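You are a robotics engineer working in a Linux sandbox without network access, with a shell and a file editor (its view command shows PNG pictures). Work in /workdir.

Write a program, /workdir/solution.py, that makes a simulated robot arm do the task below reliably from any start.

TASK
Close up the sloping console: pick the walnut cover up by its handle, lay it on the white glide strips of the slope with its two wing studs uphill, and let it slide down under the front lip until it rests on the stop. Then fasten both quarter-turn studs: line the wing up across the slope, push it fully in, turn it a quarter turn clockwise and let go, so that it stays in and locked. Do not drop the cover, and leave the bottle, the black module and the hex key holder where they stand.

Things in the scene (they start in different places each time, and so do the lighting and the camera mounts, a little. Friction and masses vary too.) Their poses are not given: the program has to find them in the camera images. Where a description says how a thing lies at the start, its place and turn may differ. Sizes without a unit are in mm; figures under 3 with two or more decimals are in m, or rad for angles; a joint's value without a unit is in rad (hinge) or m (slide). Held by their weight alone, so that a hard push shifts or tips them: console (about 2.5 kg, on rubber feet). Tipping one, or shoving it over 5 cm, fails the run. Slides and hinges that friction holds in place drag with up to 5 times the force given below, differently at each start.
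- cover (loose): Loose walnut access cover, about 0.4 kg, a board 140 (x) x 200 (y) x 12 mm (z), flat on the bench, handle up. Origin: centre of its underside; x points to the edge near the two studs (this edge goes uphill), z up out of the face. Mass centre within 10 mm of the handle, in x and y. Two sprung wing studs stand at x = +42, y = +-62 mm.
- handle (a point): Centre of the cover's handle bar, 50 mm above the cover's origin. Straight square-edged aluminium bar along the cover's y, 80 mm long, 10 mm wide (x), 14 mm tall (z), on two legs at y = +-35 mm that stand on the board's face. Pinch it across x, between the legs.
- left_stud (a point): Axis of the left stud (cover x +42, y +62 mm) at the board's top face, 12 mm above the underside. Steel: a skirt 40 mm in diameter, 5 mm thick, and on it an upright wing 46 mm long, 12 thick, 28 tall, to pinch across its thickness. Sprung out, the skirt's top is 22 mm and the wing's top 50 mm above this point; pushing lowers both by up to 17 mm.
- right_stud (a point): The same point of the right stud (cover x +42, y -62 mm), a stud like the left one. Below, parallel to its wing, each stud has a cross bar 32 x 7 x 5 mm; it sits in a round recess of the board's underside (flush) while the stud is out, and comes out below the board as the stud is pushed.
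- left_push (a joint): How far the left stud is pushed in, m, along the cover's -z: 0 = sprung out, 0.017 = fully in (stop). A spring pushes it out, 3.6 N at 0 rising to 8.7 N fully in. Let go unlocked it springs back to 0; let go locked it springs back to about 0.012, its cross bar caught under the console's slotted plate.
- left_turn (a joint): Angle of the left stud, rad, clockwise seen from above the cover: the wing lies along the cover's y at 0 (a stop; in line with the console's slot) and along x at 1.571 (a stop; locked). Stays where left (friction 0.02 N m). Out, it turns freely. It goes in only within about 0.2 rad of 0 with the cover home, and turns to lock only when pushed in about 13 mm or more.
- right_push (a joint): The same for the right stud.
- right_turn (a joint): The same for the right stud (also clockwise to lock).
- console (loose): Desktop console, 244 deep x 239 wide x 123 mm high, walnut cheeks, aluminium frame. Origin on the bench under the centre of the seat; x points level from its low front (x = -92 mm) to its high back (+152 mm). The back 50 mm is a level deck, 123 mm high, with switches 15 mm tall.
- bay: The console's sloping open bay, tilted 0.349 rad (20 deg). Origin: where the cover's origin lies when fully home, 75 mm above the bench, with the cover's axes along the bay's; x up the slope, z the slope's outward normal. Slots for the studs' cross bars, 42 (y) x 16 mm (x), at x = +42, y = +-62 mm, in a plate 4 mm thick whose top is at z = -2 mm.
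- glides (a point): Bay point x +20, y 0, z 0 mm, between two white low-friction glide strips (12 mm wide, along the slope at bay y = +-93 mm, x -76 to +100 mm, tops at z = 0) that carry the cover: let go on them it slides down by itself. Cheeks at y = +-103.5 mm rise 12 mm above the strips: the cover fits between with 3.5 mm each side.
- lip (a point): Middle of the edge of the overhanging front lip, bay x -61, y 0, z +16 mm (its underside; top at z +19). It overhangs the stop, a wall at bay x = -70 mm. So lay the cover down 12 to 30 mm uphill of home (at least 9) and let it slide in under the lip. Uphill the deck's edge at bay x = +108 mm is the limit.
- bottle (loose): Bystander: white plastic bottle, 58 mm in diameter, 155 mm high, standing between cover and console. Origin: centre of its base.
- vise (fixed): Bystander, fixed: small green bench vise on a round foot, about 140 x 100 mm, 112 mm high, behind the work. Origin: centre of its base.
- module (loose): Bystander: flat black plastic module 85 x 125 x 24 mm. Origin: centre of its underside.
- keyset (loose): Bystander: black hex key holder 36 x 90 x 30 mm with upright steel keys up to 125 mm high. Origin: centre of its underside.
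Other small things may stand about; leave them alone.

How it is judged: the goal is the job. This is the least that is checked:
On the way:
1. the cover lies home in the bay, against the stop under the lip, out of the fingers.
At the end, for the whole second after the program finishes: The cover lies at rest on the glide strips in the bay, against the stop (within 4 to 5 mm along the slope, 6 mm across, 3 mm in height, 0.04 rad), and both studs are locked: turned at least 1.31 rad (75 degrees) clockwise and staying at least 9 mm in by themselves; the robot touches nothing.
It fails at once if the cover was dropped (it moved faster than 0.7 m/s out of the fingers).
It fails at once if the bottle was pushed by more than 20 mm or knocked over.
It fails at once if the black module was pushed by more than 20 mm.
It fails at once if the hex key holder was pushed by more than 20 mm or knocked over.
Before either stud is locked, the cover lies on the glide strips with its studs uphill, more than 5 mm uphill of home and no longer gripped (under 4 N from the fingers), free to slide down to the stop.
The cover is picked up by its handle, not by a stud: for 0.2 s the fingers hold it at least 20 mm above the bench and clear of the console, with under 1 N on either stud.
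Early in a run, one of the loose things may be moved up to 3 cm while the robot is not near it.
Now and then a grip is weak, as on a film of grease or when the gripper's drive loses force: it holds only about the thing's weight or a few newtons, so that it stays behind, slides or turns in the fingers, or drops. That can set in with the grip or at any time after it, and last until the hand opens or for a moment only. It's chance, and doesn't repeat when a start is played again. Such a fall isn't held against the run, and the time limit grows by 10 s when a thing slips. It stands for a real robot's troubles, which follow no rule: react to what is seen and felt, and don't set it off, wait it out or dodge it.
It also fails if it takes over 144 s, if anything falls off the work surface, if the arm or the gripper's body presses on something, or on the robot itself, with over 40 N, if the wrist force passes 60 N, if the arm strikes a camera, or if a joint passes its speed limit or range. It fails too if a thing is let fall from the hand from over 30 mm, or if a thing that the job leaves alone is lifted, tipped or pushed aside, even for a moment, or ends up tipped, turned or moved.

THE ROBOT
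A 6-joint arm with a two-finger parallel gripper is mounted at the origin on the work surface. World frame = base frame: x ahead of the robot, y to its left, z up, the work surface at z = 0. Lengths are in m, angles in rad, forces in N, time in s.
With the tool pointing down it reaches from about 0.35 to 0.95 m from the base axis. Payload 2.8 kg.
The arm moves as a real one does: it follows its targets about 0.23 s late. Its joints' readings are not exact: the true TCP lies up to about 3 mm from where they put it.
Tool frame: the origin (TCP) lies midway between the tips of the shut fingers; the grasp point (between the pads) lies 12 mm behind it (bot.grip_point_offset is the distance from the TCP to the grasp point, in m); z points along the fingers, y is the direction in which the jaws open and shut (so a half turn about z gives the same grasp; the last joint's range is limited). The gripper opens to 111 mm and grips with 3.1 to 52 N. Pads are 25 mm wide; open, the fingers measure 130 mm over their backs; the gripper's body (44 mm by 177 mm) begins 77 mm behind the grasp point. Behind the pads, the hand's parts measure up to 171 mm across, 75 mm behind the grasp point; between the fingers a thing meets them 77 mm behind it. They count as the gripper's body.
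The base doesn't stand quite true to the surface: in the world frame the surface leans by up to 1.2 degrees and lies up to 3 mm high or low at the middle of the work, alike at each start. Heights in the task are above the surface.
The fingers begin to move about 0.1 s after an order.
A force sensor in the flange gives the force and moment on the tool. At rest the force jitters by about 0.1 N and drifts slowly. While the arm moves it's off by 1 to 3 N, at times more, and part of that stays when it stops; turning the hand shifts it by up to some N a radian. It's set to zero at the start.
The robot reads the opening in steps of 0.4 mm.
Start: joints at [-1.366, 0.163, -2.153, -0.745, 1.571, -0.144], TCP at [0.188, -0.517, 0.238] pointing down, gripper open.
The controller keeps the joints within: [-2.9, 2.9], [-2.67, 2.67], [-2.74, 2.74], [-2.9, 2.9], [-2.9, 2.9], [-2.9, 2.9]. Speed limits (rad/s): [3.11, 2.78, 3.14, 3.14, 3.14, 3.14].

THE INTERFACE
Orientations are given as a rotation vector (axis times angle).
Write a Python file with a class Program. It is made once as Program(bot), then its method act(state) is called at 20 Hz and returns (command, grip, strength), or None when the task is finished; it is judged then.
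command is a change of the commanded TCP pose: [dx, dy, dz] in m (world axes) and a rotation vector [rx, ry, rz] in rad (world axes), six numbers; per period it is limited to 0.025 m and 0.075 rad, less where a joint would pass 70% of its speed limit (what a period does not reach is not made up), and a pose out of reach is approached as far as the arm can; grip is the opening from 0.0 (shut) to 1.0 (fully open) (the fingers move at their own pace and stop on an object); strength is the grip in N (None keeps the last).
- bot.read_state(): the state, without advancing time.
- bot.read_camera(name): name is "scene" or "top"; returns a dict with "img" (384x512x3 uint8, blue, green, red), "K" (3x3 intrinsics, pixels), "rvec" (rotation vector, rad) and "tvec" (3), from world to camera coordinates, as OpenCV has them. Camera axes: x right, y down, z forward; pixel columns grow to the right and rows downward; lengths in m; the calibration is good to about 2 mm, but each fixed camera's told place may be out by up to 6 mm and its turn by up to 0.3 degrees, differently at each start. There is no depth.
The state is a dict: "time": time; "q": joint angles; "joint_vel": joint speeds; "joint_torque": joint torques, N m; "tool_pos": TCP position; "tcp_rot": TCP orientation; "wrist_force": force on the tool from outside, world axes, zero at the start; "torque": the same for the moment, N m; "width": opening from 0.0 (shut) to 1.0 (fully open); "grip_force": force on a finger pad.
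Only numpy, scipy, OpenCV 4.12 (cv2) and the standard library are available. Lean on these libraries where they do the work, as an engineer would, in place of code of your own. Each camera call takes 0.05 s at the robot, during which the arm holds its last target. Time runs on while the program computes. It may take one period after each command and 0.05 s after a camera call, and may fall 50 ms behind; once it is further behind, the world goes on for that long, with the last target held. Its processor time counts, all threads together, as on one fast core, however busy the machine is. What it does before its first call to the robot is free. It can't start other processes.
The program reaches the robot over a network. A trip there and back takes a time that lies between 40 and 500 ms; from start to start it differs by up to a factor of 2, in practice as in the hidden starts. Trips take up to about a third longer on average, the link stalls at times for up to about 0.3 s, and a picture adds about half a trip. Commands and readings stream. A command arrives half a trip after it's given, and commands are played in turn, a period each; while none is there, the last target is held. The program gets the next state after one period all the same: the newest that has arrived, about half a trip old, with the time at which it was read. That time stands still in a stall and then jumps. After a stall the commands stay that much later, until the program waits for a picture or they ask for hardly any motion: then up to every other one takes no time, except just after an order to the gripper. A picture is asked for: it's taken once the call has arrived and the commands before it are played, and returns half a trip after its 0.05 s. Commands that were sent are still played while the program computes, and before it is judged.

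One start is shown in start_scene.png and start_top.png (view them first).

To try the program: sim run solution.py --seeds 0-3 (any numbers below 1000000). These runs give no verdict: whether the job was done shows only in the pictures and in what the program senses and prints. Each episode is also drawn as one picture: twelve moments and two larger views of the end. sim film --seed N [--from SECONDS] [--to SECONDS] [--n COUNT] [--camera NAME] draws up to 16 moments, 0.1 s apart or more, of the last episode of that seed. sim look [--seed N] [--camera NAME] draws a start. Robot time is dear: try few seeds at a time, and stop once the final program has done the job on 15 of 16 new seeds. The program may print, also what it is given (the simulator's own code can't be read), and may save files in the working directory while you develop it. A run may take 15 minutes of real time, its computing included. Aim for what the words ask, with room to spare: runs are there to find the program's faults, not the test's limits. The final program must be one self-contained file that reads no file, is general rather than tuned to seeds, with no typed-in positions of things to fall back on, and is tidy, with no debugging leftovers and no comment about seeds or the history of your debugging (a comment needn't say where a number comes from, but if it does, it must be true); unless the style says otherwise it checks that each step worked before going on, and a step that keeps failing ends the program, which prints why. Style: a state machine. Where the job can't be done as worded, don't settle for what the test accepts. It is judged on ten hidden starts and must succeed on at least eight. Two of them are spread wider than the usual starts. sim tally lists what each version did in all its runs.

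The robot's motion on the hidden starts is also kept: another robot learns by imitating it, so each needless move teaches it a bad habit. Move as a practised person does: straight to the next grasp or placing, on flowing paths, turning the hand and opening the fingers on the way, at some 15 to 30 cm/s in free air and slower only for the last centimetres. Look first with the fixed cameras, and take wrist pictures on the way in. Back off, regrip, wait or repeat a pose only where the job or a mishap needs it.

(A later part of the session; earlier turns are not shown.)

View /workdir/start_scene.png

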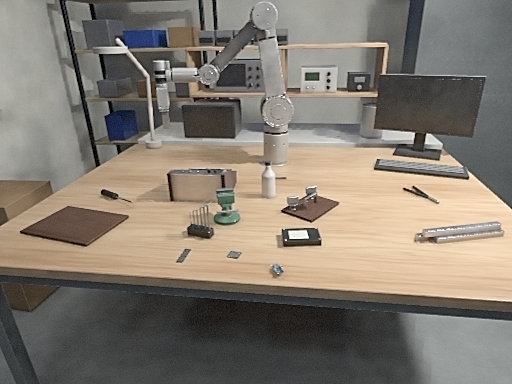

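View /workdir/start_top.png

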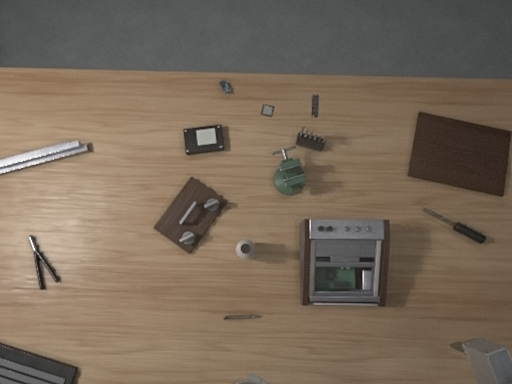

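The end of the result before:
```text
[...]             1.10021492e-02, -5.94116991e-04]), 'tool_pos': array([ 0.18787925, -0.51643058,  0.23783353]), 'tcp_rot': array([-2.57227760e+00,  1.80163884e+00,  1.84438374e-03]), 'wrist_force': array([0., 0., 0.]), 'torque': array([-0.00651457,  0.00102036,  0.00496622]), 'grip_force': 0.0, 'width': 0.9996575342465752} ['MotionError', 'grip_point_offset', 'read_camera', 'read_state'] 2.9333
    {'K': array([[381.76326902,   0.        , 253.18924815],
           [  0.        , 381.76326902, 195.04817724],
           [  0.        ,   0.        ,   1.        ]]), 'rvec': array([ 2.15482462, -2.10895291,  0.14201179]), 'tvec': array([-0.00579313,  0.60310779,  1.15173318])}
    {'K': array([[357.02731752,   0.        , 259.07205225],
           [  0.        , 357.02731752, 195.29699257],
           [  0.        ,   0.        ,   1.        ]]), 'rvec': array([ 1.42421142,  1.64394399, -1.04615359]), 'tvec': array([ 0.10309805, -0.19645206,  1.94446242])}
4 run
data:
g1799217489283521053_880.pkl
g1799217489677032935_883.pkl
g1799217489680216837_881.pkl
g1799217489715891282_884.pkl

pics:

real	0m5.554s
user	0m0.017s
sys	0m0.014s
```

```bash
cd /workdir; sed -i '/print(/d' dev/grab.py; sed -i 's/for c in (.top.,.scene.): *$//' dev/grab.py; cat dev/grab.py;  sim run dev/grab.py --seeds 4-19 | tail -3; sim look --seed 1 --camera top; sim look --seed 1 --camera scene; sim look --seed 1 --camera wrist; ls pics
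cat > dev/view.py <<'E'
import pickle,glob,cv2,numpy as np
fs=sorted(glob.glob('data/g*.pkl'))
ds=[pickle.load(open(f,'rb')) for f in fs]
for c in('top','scene'):
    ims=[d[c][0]['img'] for d in ds[:20]]
    cv2.imwrite(f'dev/all_{c}.png',np.vstack([np.hstack(ims[i*4:i*4+4]) for i in range(5)]))
d=ds[0]
cv2.imwrite('dev/z.png',cv2.resize(d['top'][0]['img'][100:340,120:440],None,fx=5,fy=5,interpolation=cv2.INTER_CUBIC))
cv2.imwrite('dev/z2.png',cv2.resize(d['scene'][0]['img'][130:280,140:370],None,fx=7,fy=7,interpolation=cv2.INTER_CUBIC))
for d in ds[:3]:
  for c in('top','scene'):
    R=cv2.Rodrigues(d[c][0]['rvec'])[0];print(c,-R.T@d[c][0]['tvec'],R[2], np.std(d[c][0]['img'].astype(float)-d[c][1]['img']))
print(d['off'])
E
python3 dev/view.py
```

```text
import numpy as np, pickle, time, os
class Program:
    def __init__(s, bot):
        s.bot=bot
    def act(s, st):
        d={'st':st,'off':s.bot.grip_point_offset}
        
            d[c]=[s.bot.read_camera(c) for i in range(2)]
        n=len(os.listdir('/workdir/data'))
        pickle.dump(d,open('/workdir/data/g%d_%d.pkl'%(time.time_ns(),os.getpid()),'wb'))
        return None
        d[c]=[s.bot.read_camera(c) for i in range(2)]
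    IndentationError: unexpected indent
16 run
picture: /workdir/pics/look_1.png
picture: /workdir/pics/look_2.png
look_1.png
look_2.png
refused: cameras: scene, top
Traceback (most recent call last):
  File "/workdir/dev/view.py", line 6, in <module>
    cv2.imwrite(f'dev/all_{c}.png',np.vstack([np.hstack(ims[i*4:i*4+4]) for i in range(5)]))
                                              ~~~~~~~~~^^^^^^^^^^^^^^^^
ValueError: need at least one array to concatenate
```

```bash
cd /workdir; sed -i "s/^        $/        for c in ('top','scene'):/" dev/grab.py; python3 -m py_compile dev/grab.py && sim run dev/grab.py --seeds 4-19 | tail -3;  python3 dev/view.py
```

```text
seed 19: ran (4.79 s)
  peaks (forces smoothed over 0.04 s; joint_speed as a share of its limit): {'wrist_N': 0.02, 'joint_speed': 0.0}
16 run
top [ 0.39556773 -0.01947887  1.2242765 ] [ 0.18721457  0.01268651 -0.98223712] 2.2427804832286826
scene [1.82930354 0.1377361  0.60904291] [-0.90948189 -0.09874048 -0.40384776] 3.2570573345249447
top [ 0.42009966 -0.0193958   1.23020403] [ 0.15273025  0.02218389 -0.9880189 ] 2.225640859396803
scene [1.84534674 0.14955669 0.63441699] [-0.8999093  -0.12298342 -0.41837582] 3.5581275052282457
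top [ 0.41281927 -0.02979284  1.20288154] [ 0.17912854  0.00891478 -0.98378529] 2.2209427411740825
scene [1.82697191 0.15868065 0.64770619] [-0.89919187 -0.11861549 -0.42117022] 3.4939537308689115
0.0115
```

View /workdir/dev/all_top.png

View /workdir/dev/all_scene.png

View /workdir/dev/z.png

View /workdir/dev/z2.png

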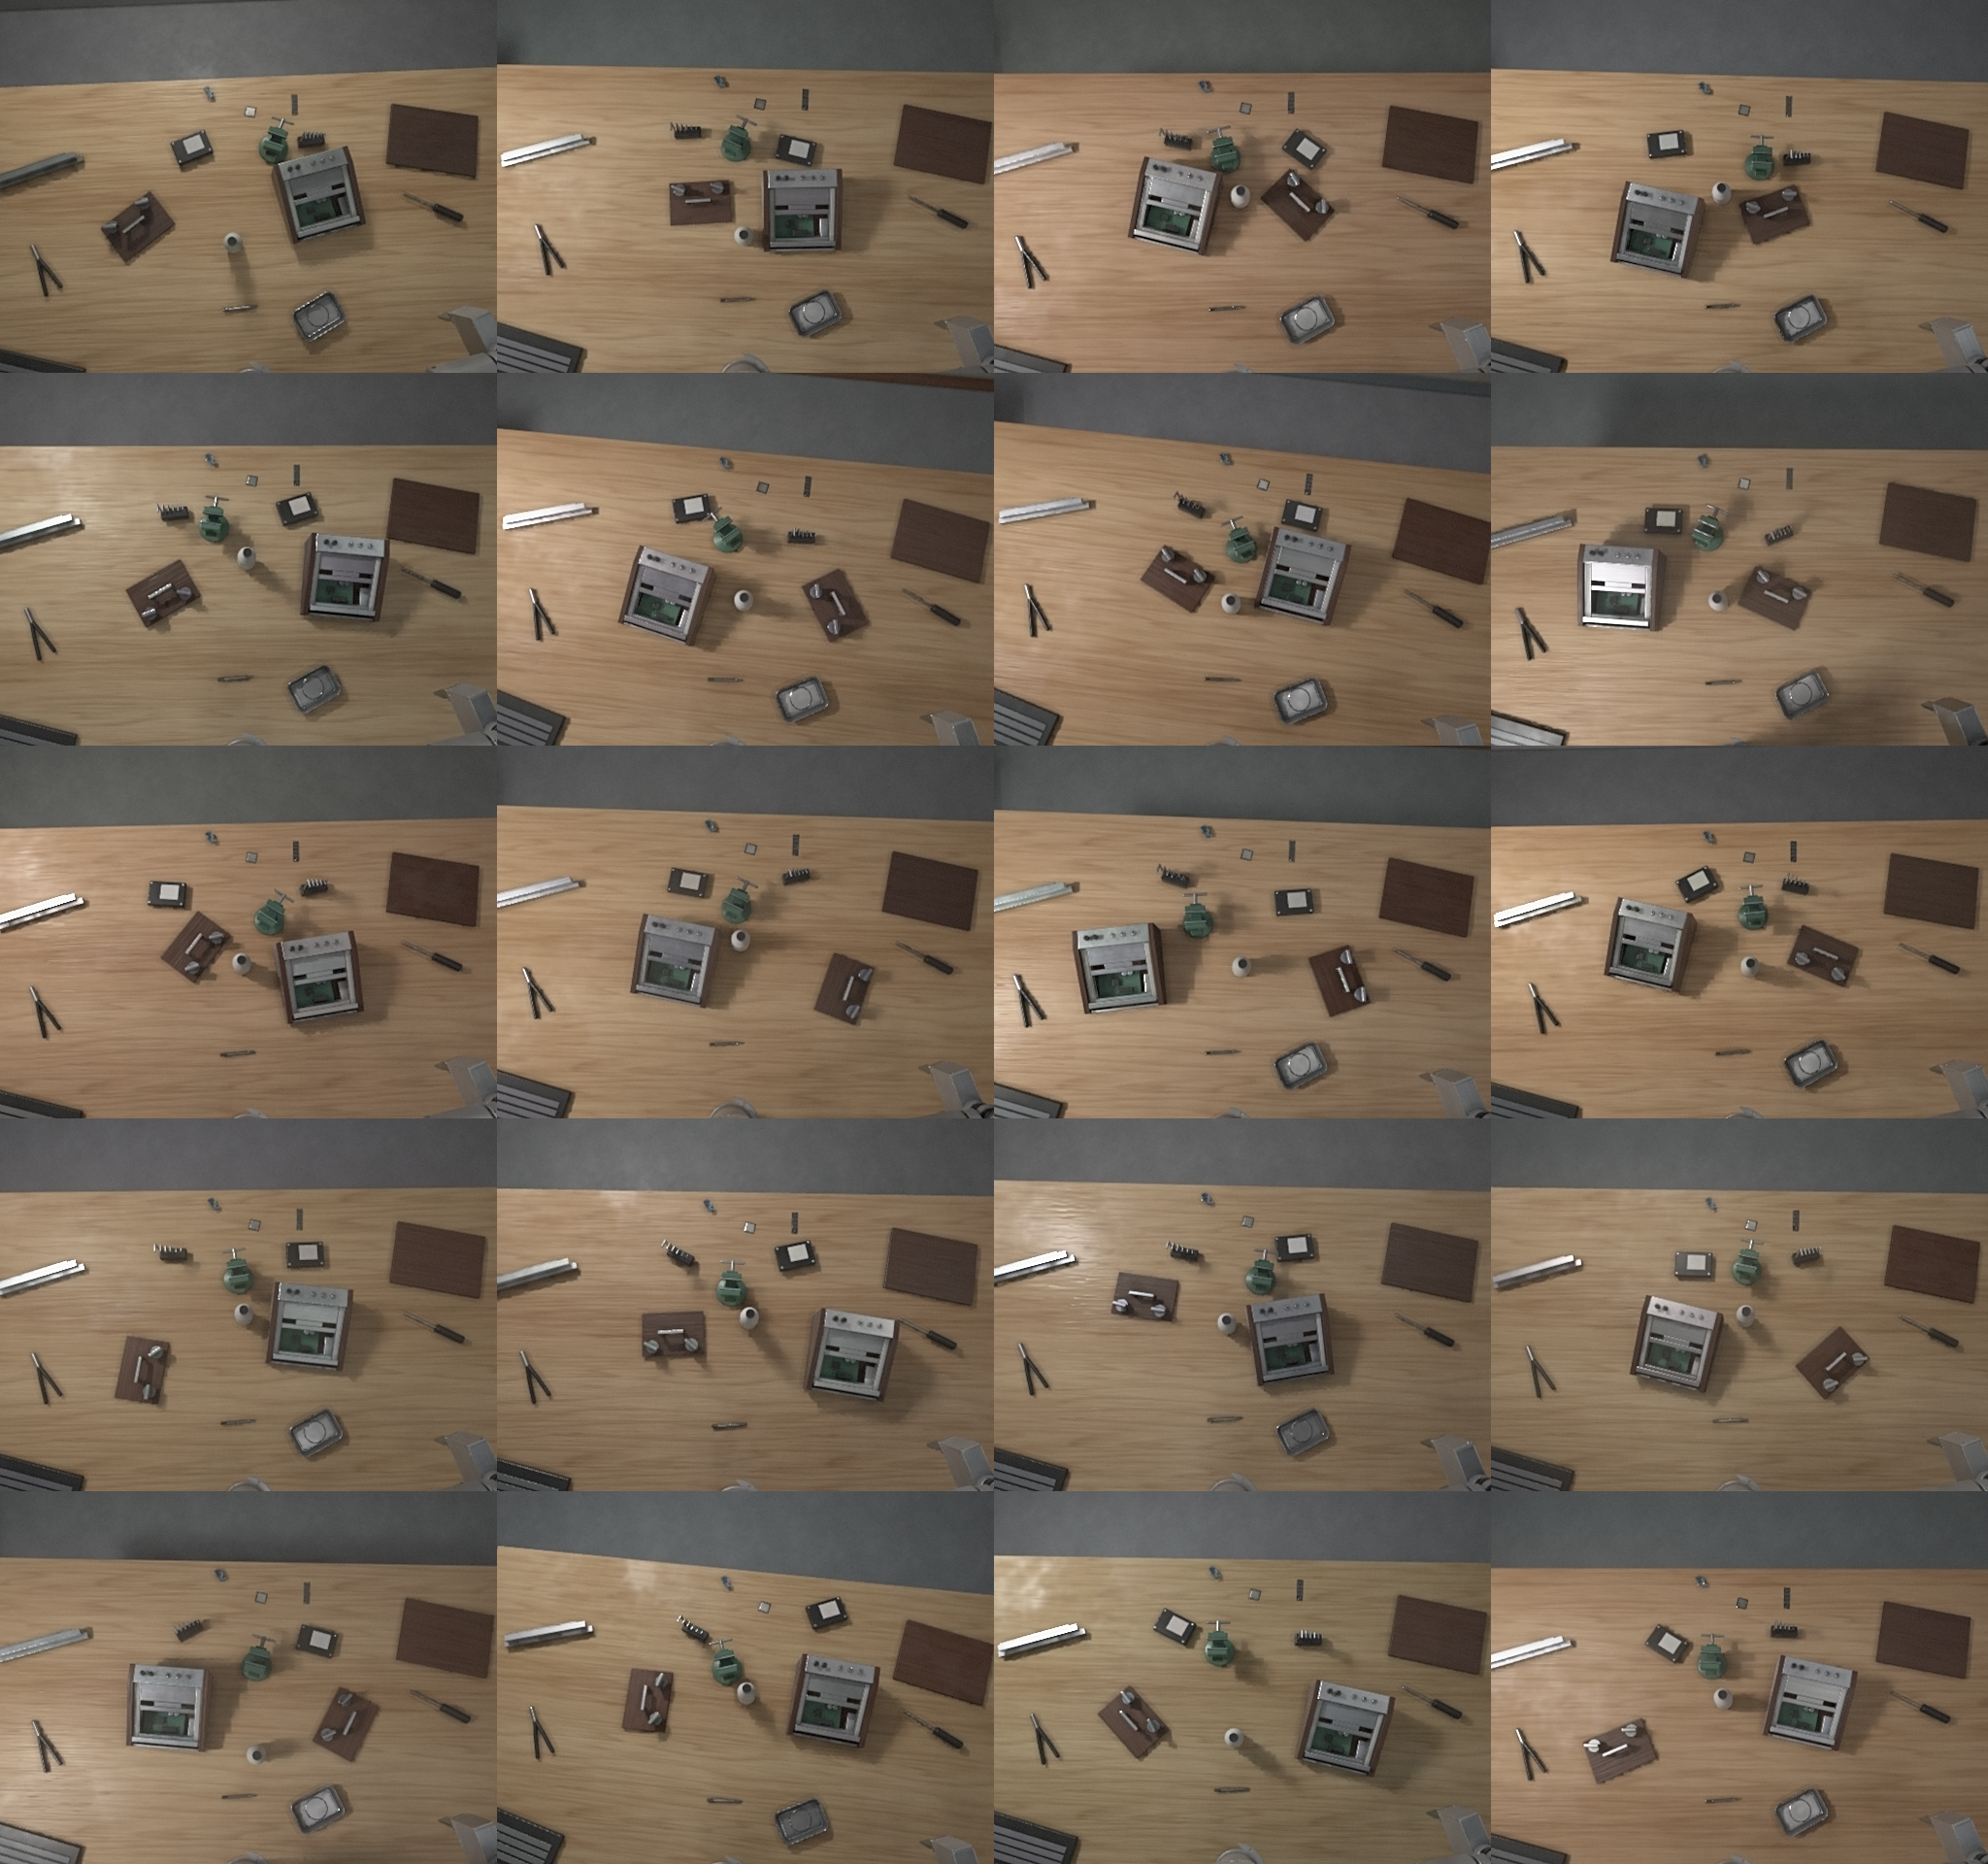

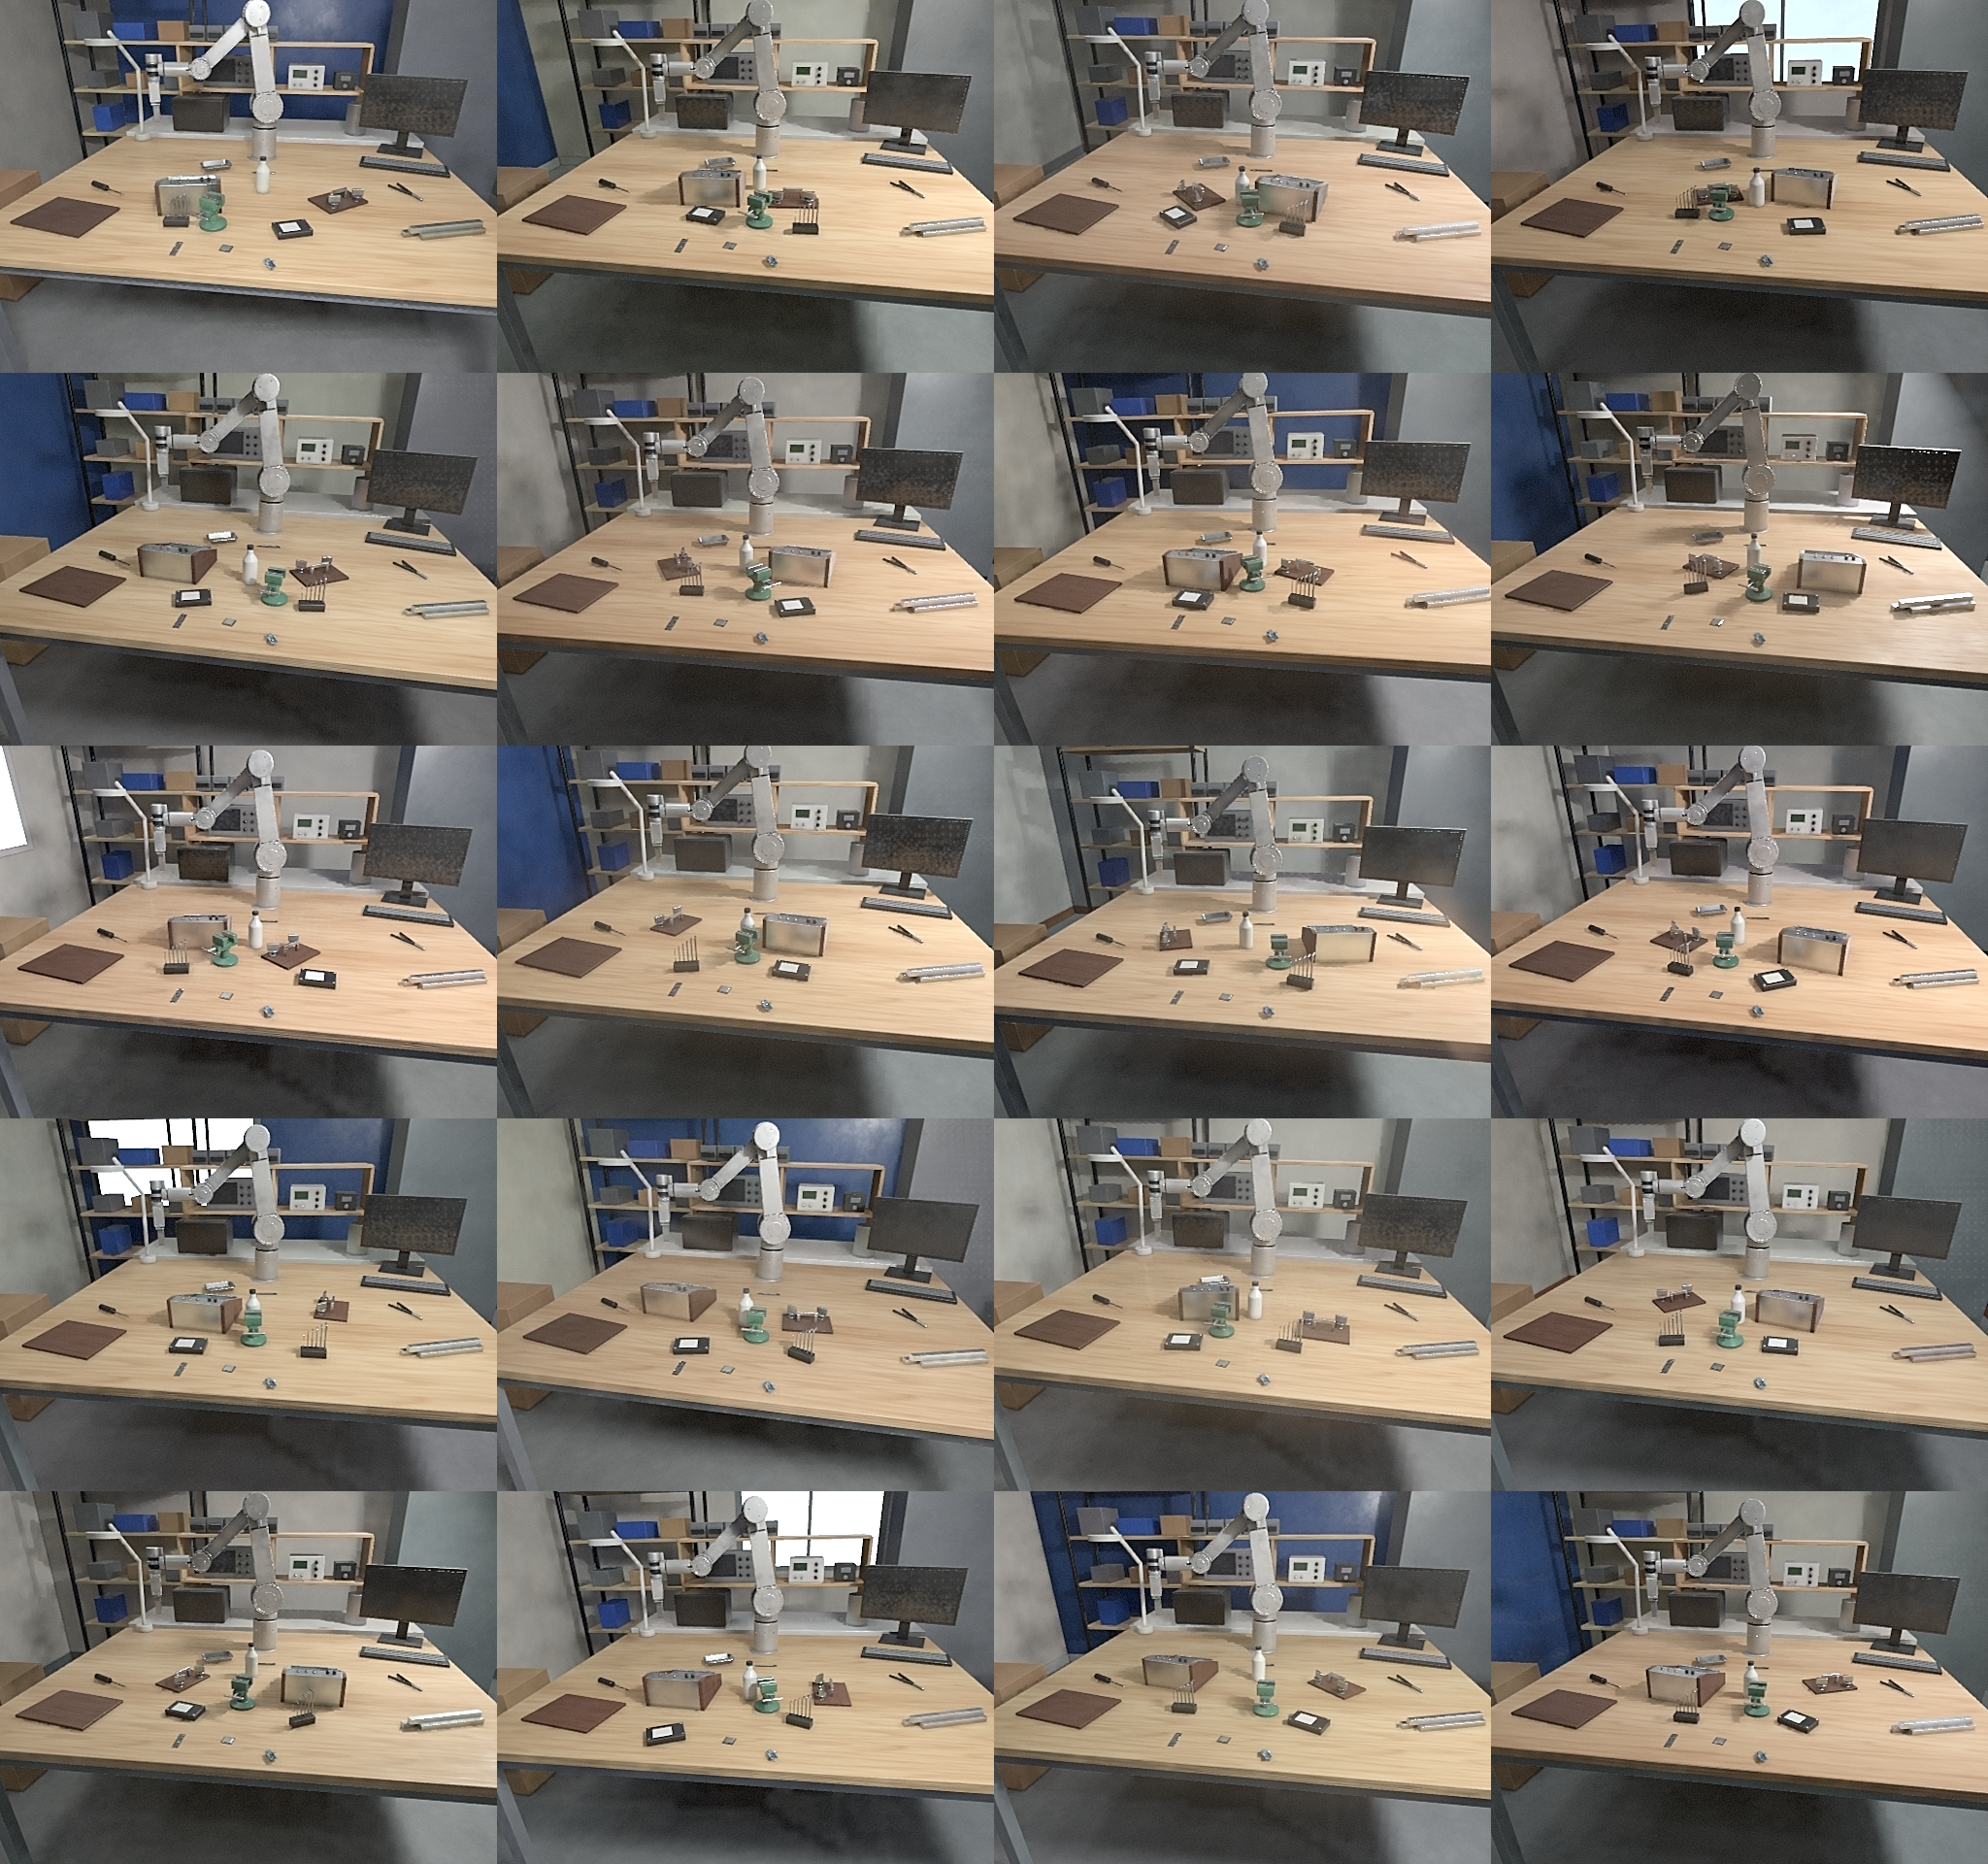

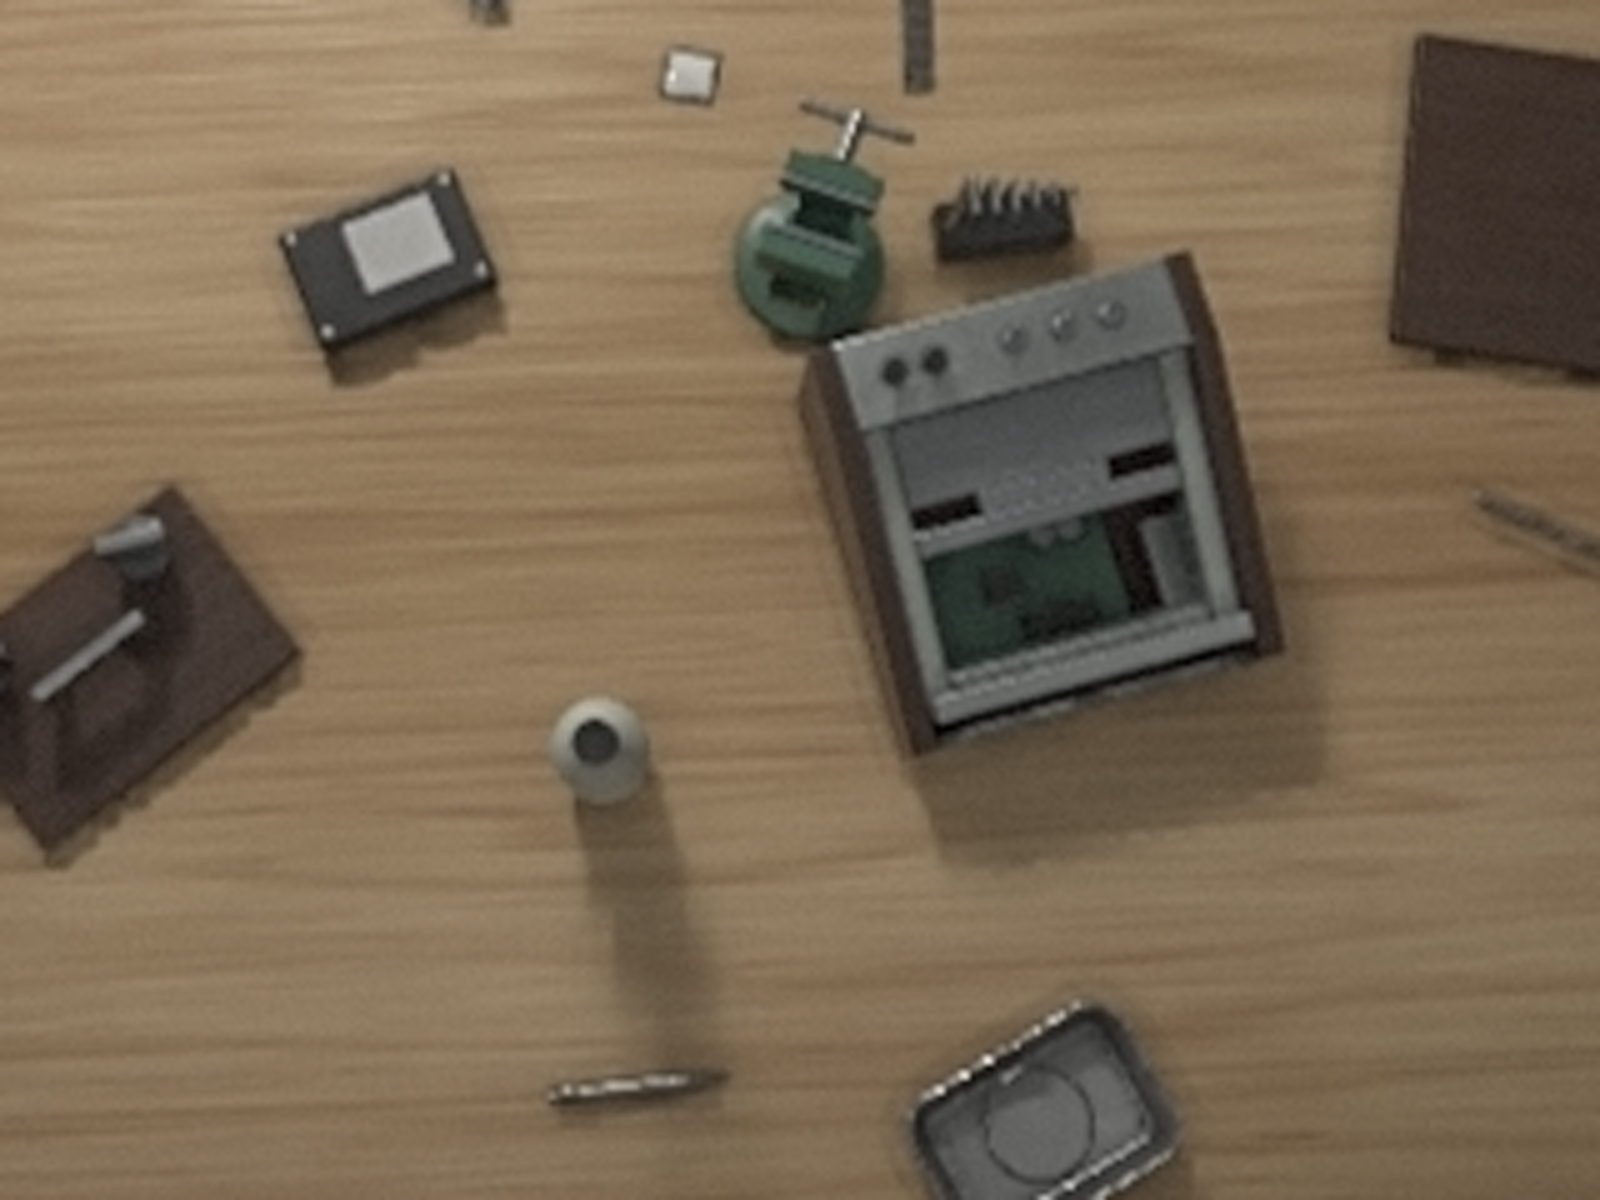

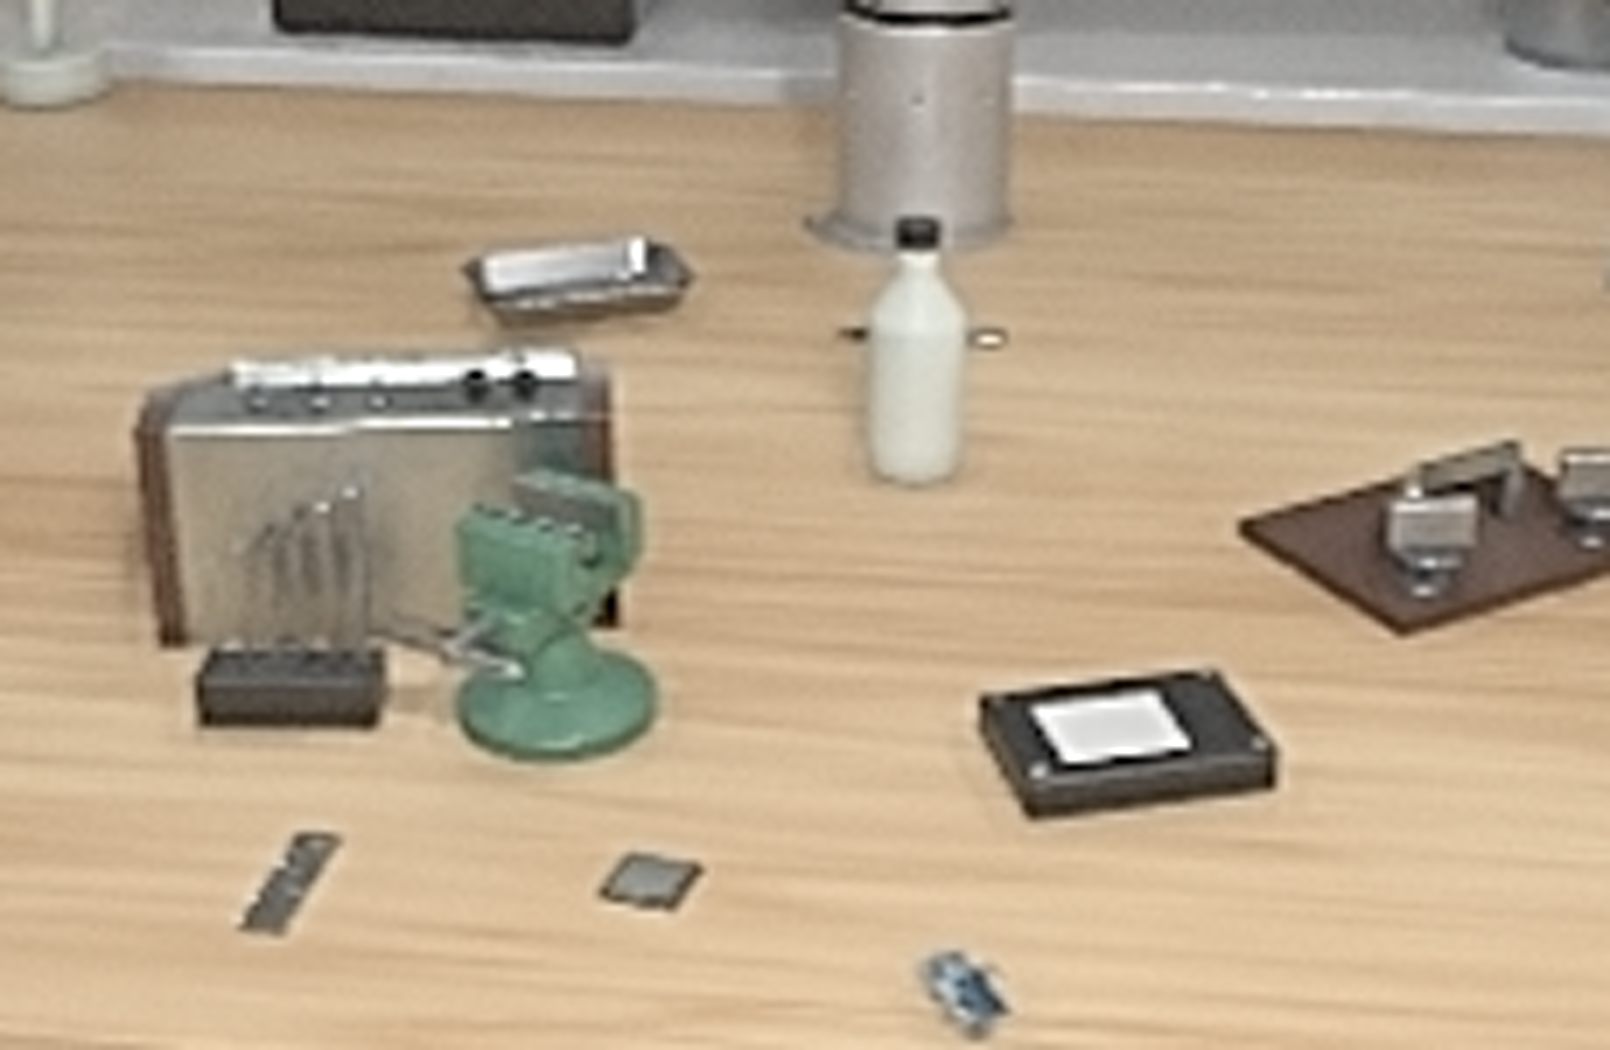

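```bash
cd /workdir; cat > dev/v2.py <<'E'
import pickle,glob,cv2,numpy as np
ds=[pickle.load(open(f,'rb')) for f in sorted(glob.glob('data/g*.pkl'))]
rows=[]
for i in (0,2,7,14,15,19):
    im=ds[i]['top'][0]['img'][110:310,90:430].astype(np.float32)+4
    L=np.log(im); b,g,r=cv2.split(L)
    f=[(g-2.5)*80,(r-g)*400+60,(g-b)*400+60, ((r-g)-(g-b))*500+128]
    rows.append(np.hstack([np.clip(x,0,255) for x in f]))
cv2.imwrite('dev/z.png',cv2.resize(np.vstack(rows).astype(np.uint8),None,fx=1.4,fy=1.4))
cv2.imwrite('dev/z2.png',np.hstack([cv2.resize(ds[i]['top'][0]['img'][y:y+110,x:x+110],None,fx=9,fy=9,interpolation=cv2.INTER_CUBIC) for i,x,y in((1,260,160),(7,80,165))]))
E
python3 dev/v2.py
```

View /workdir/dev/z.png

View /workdir/dev/z2.png

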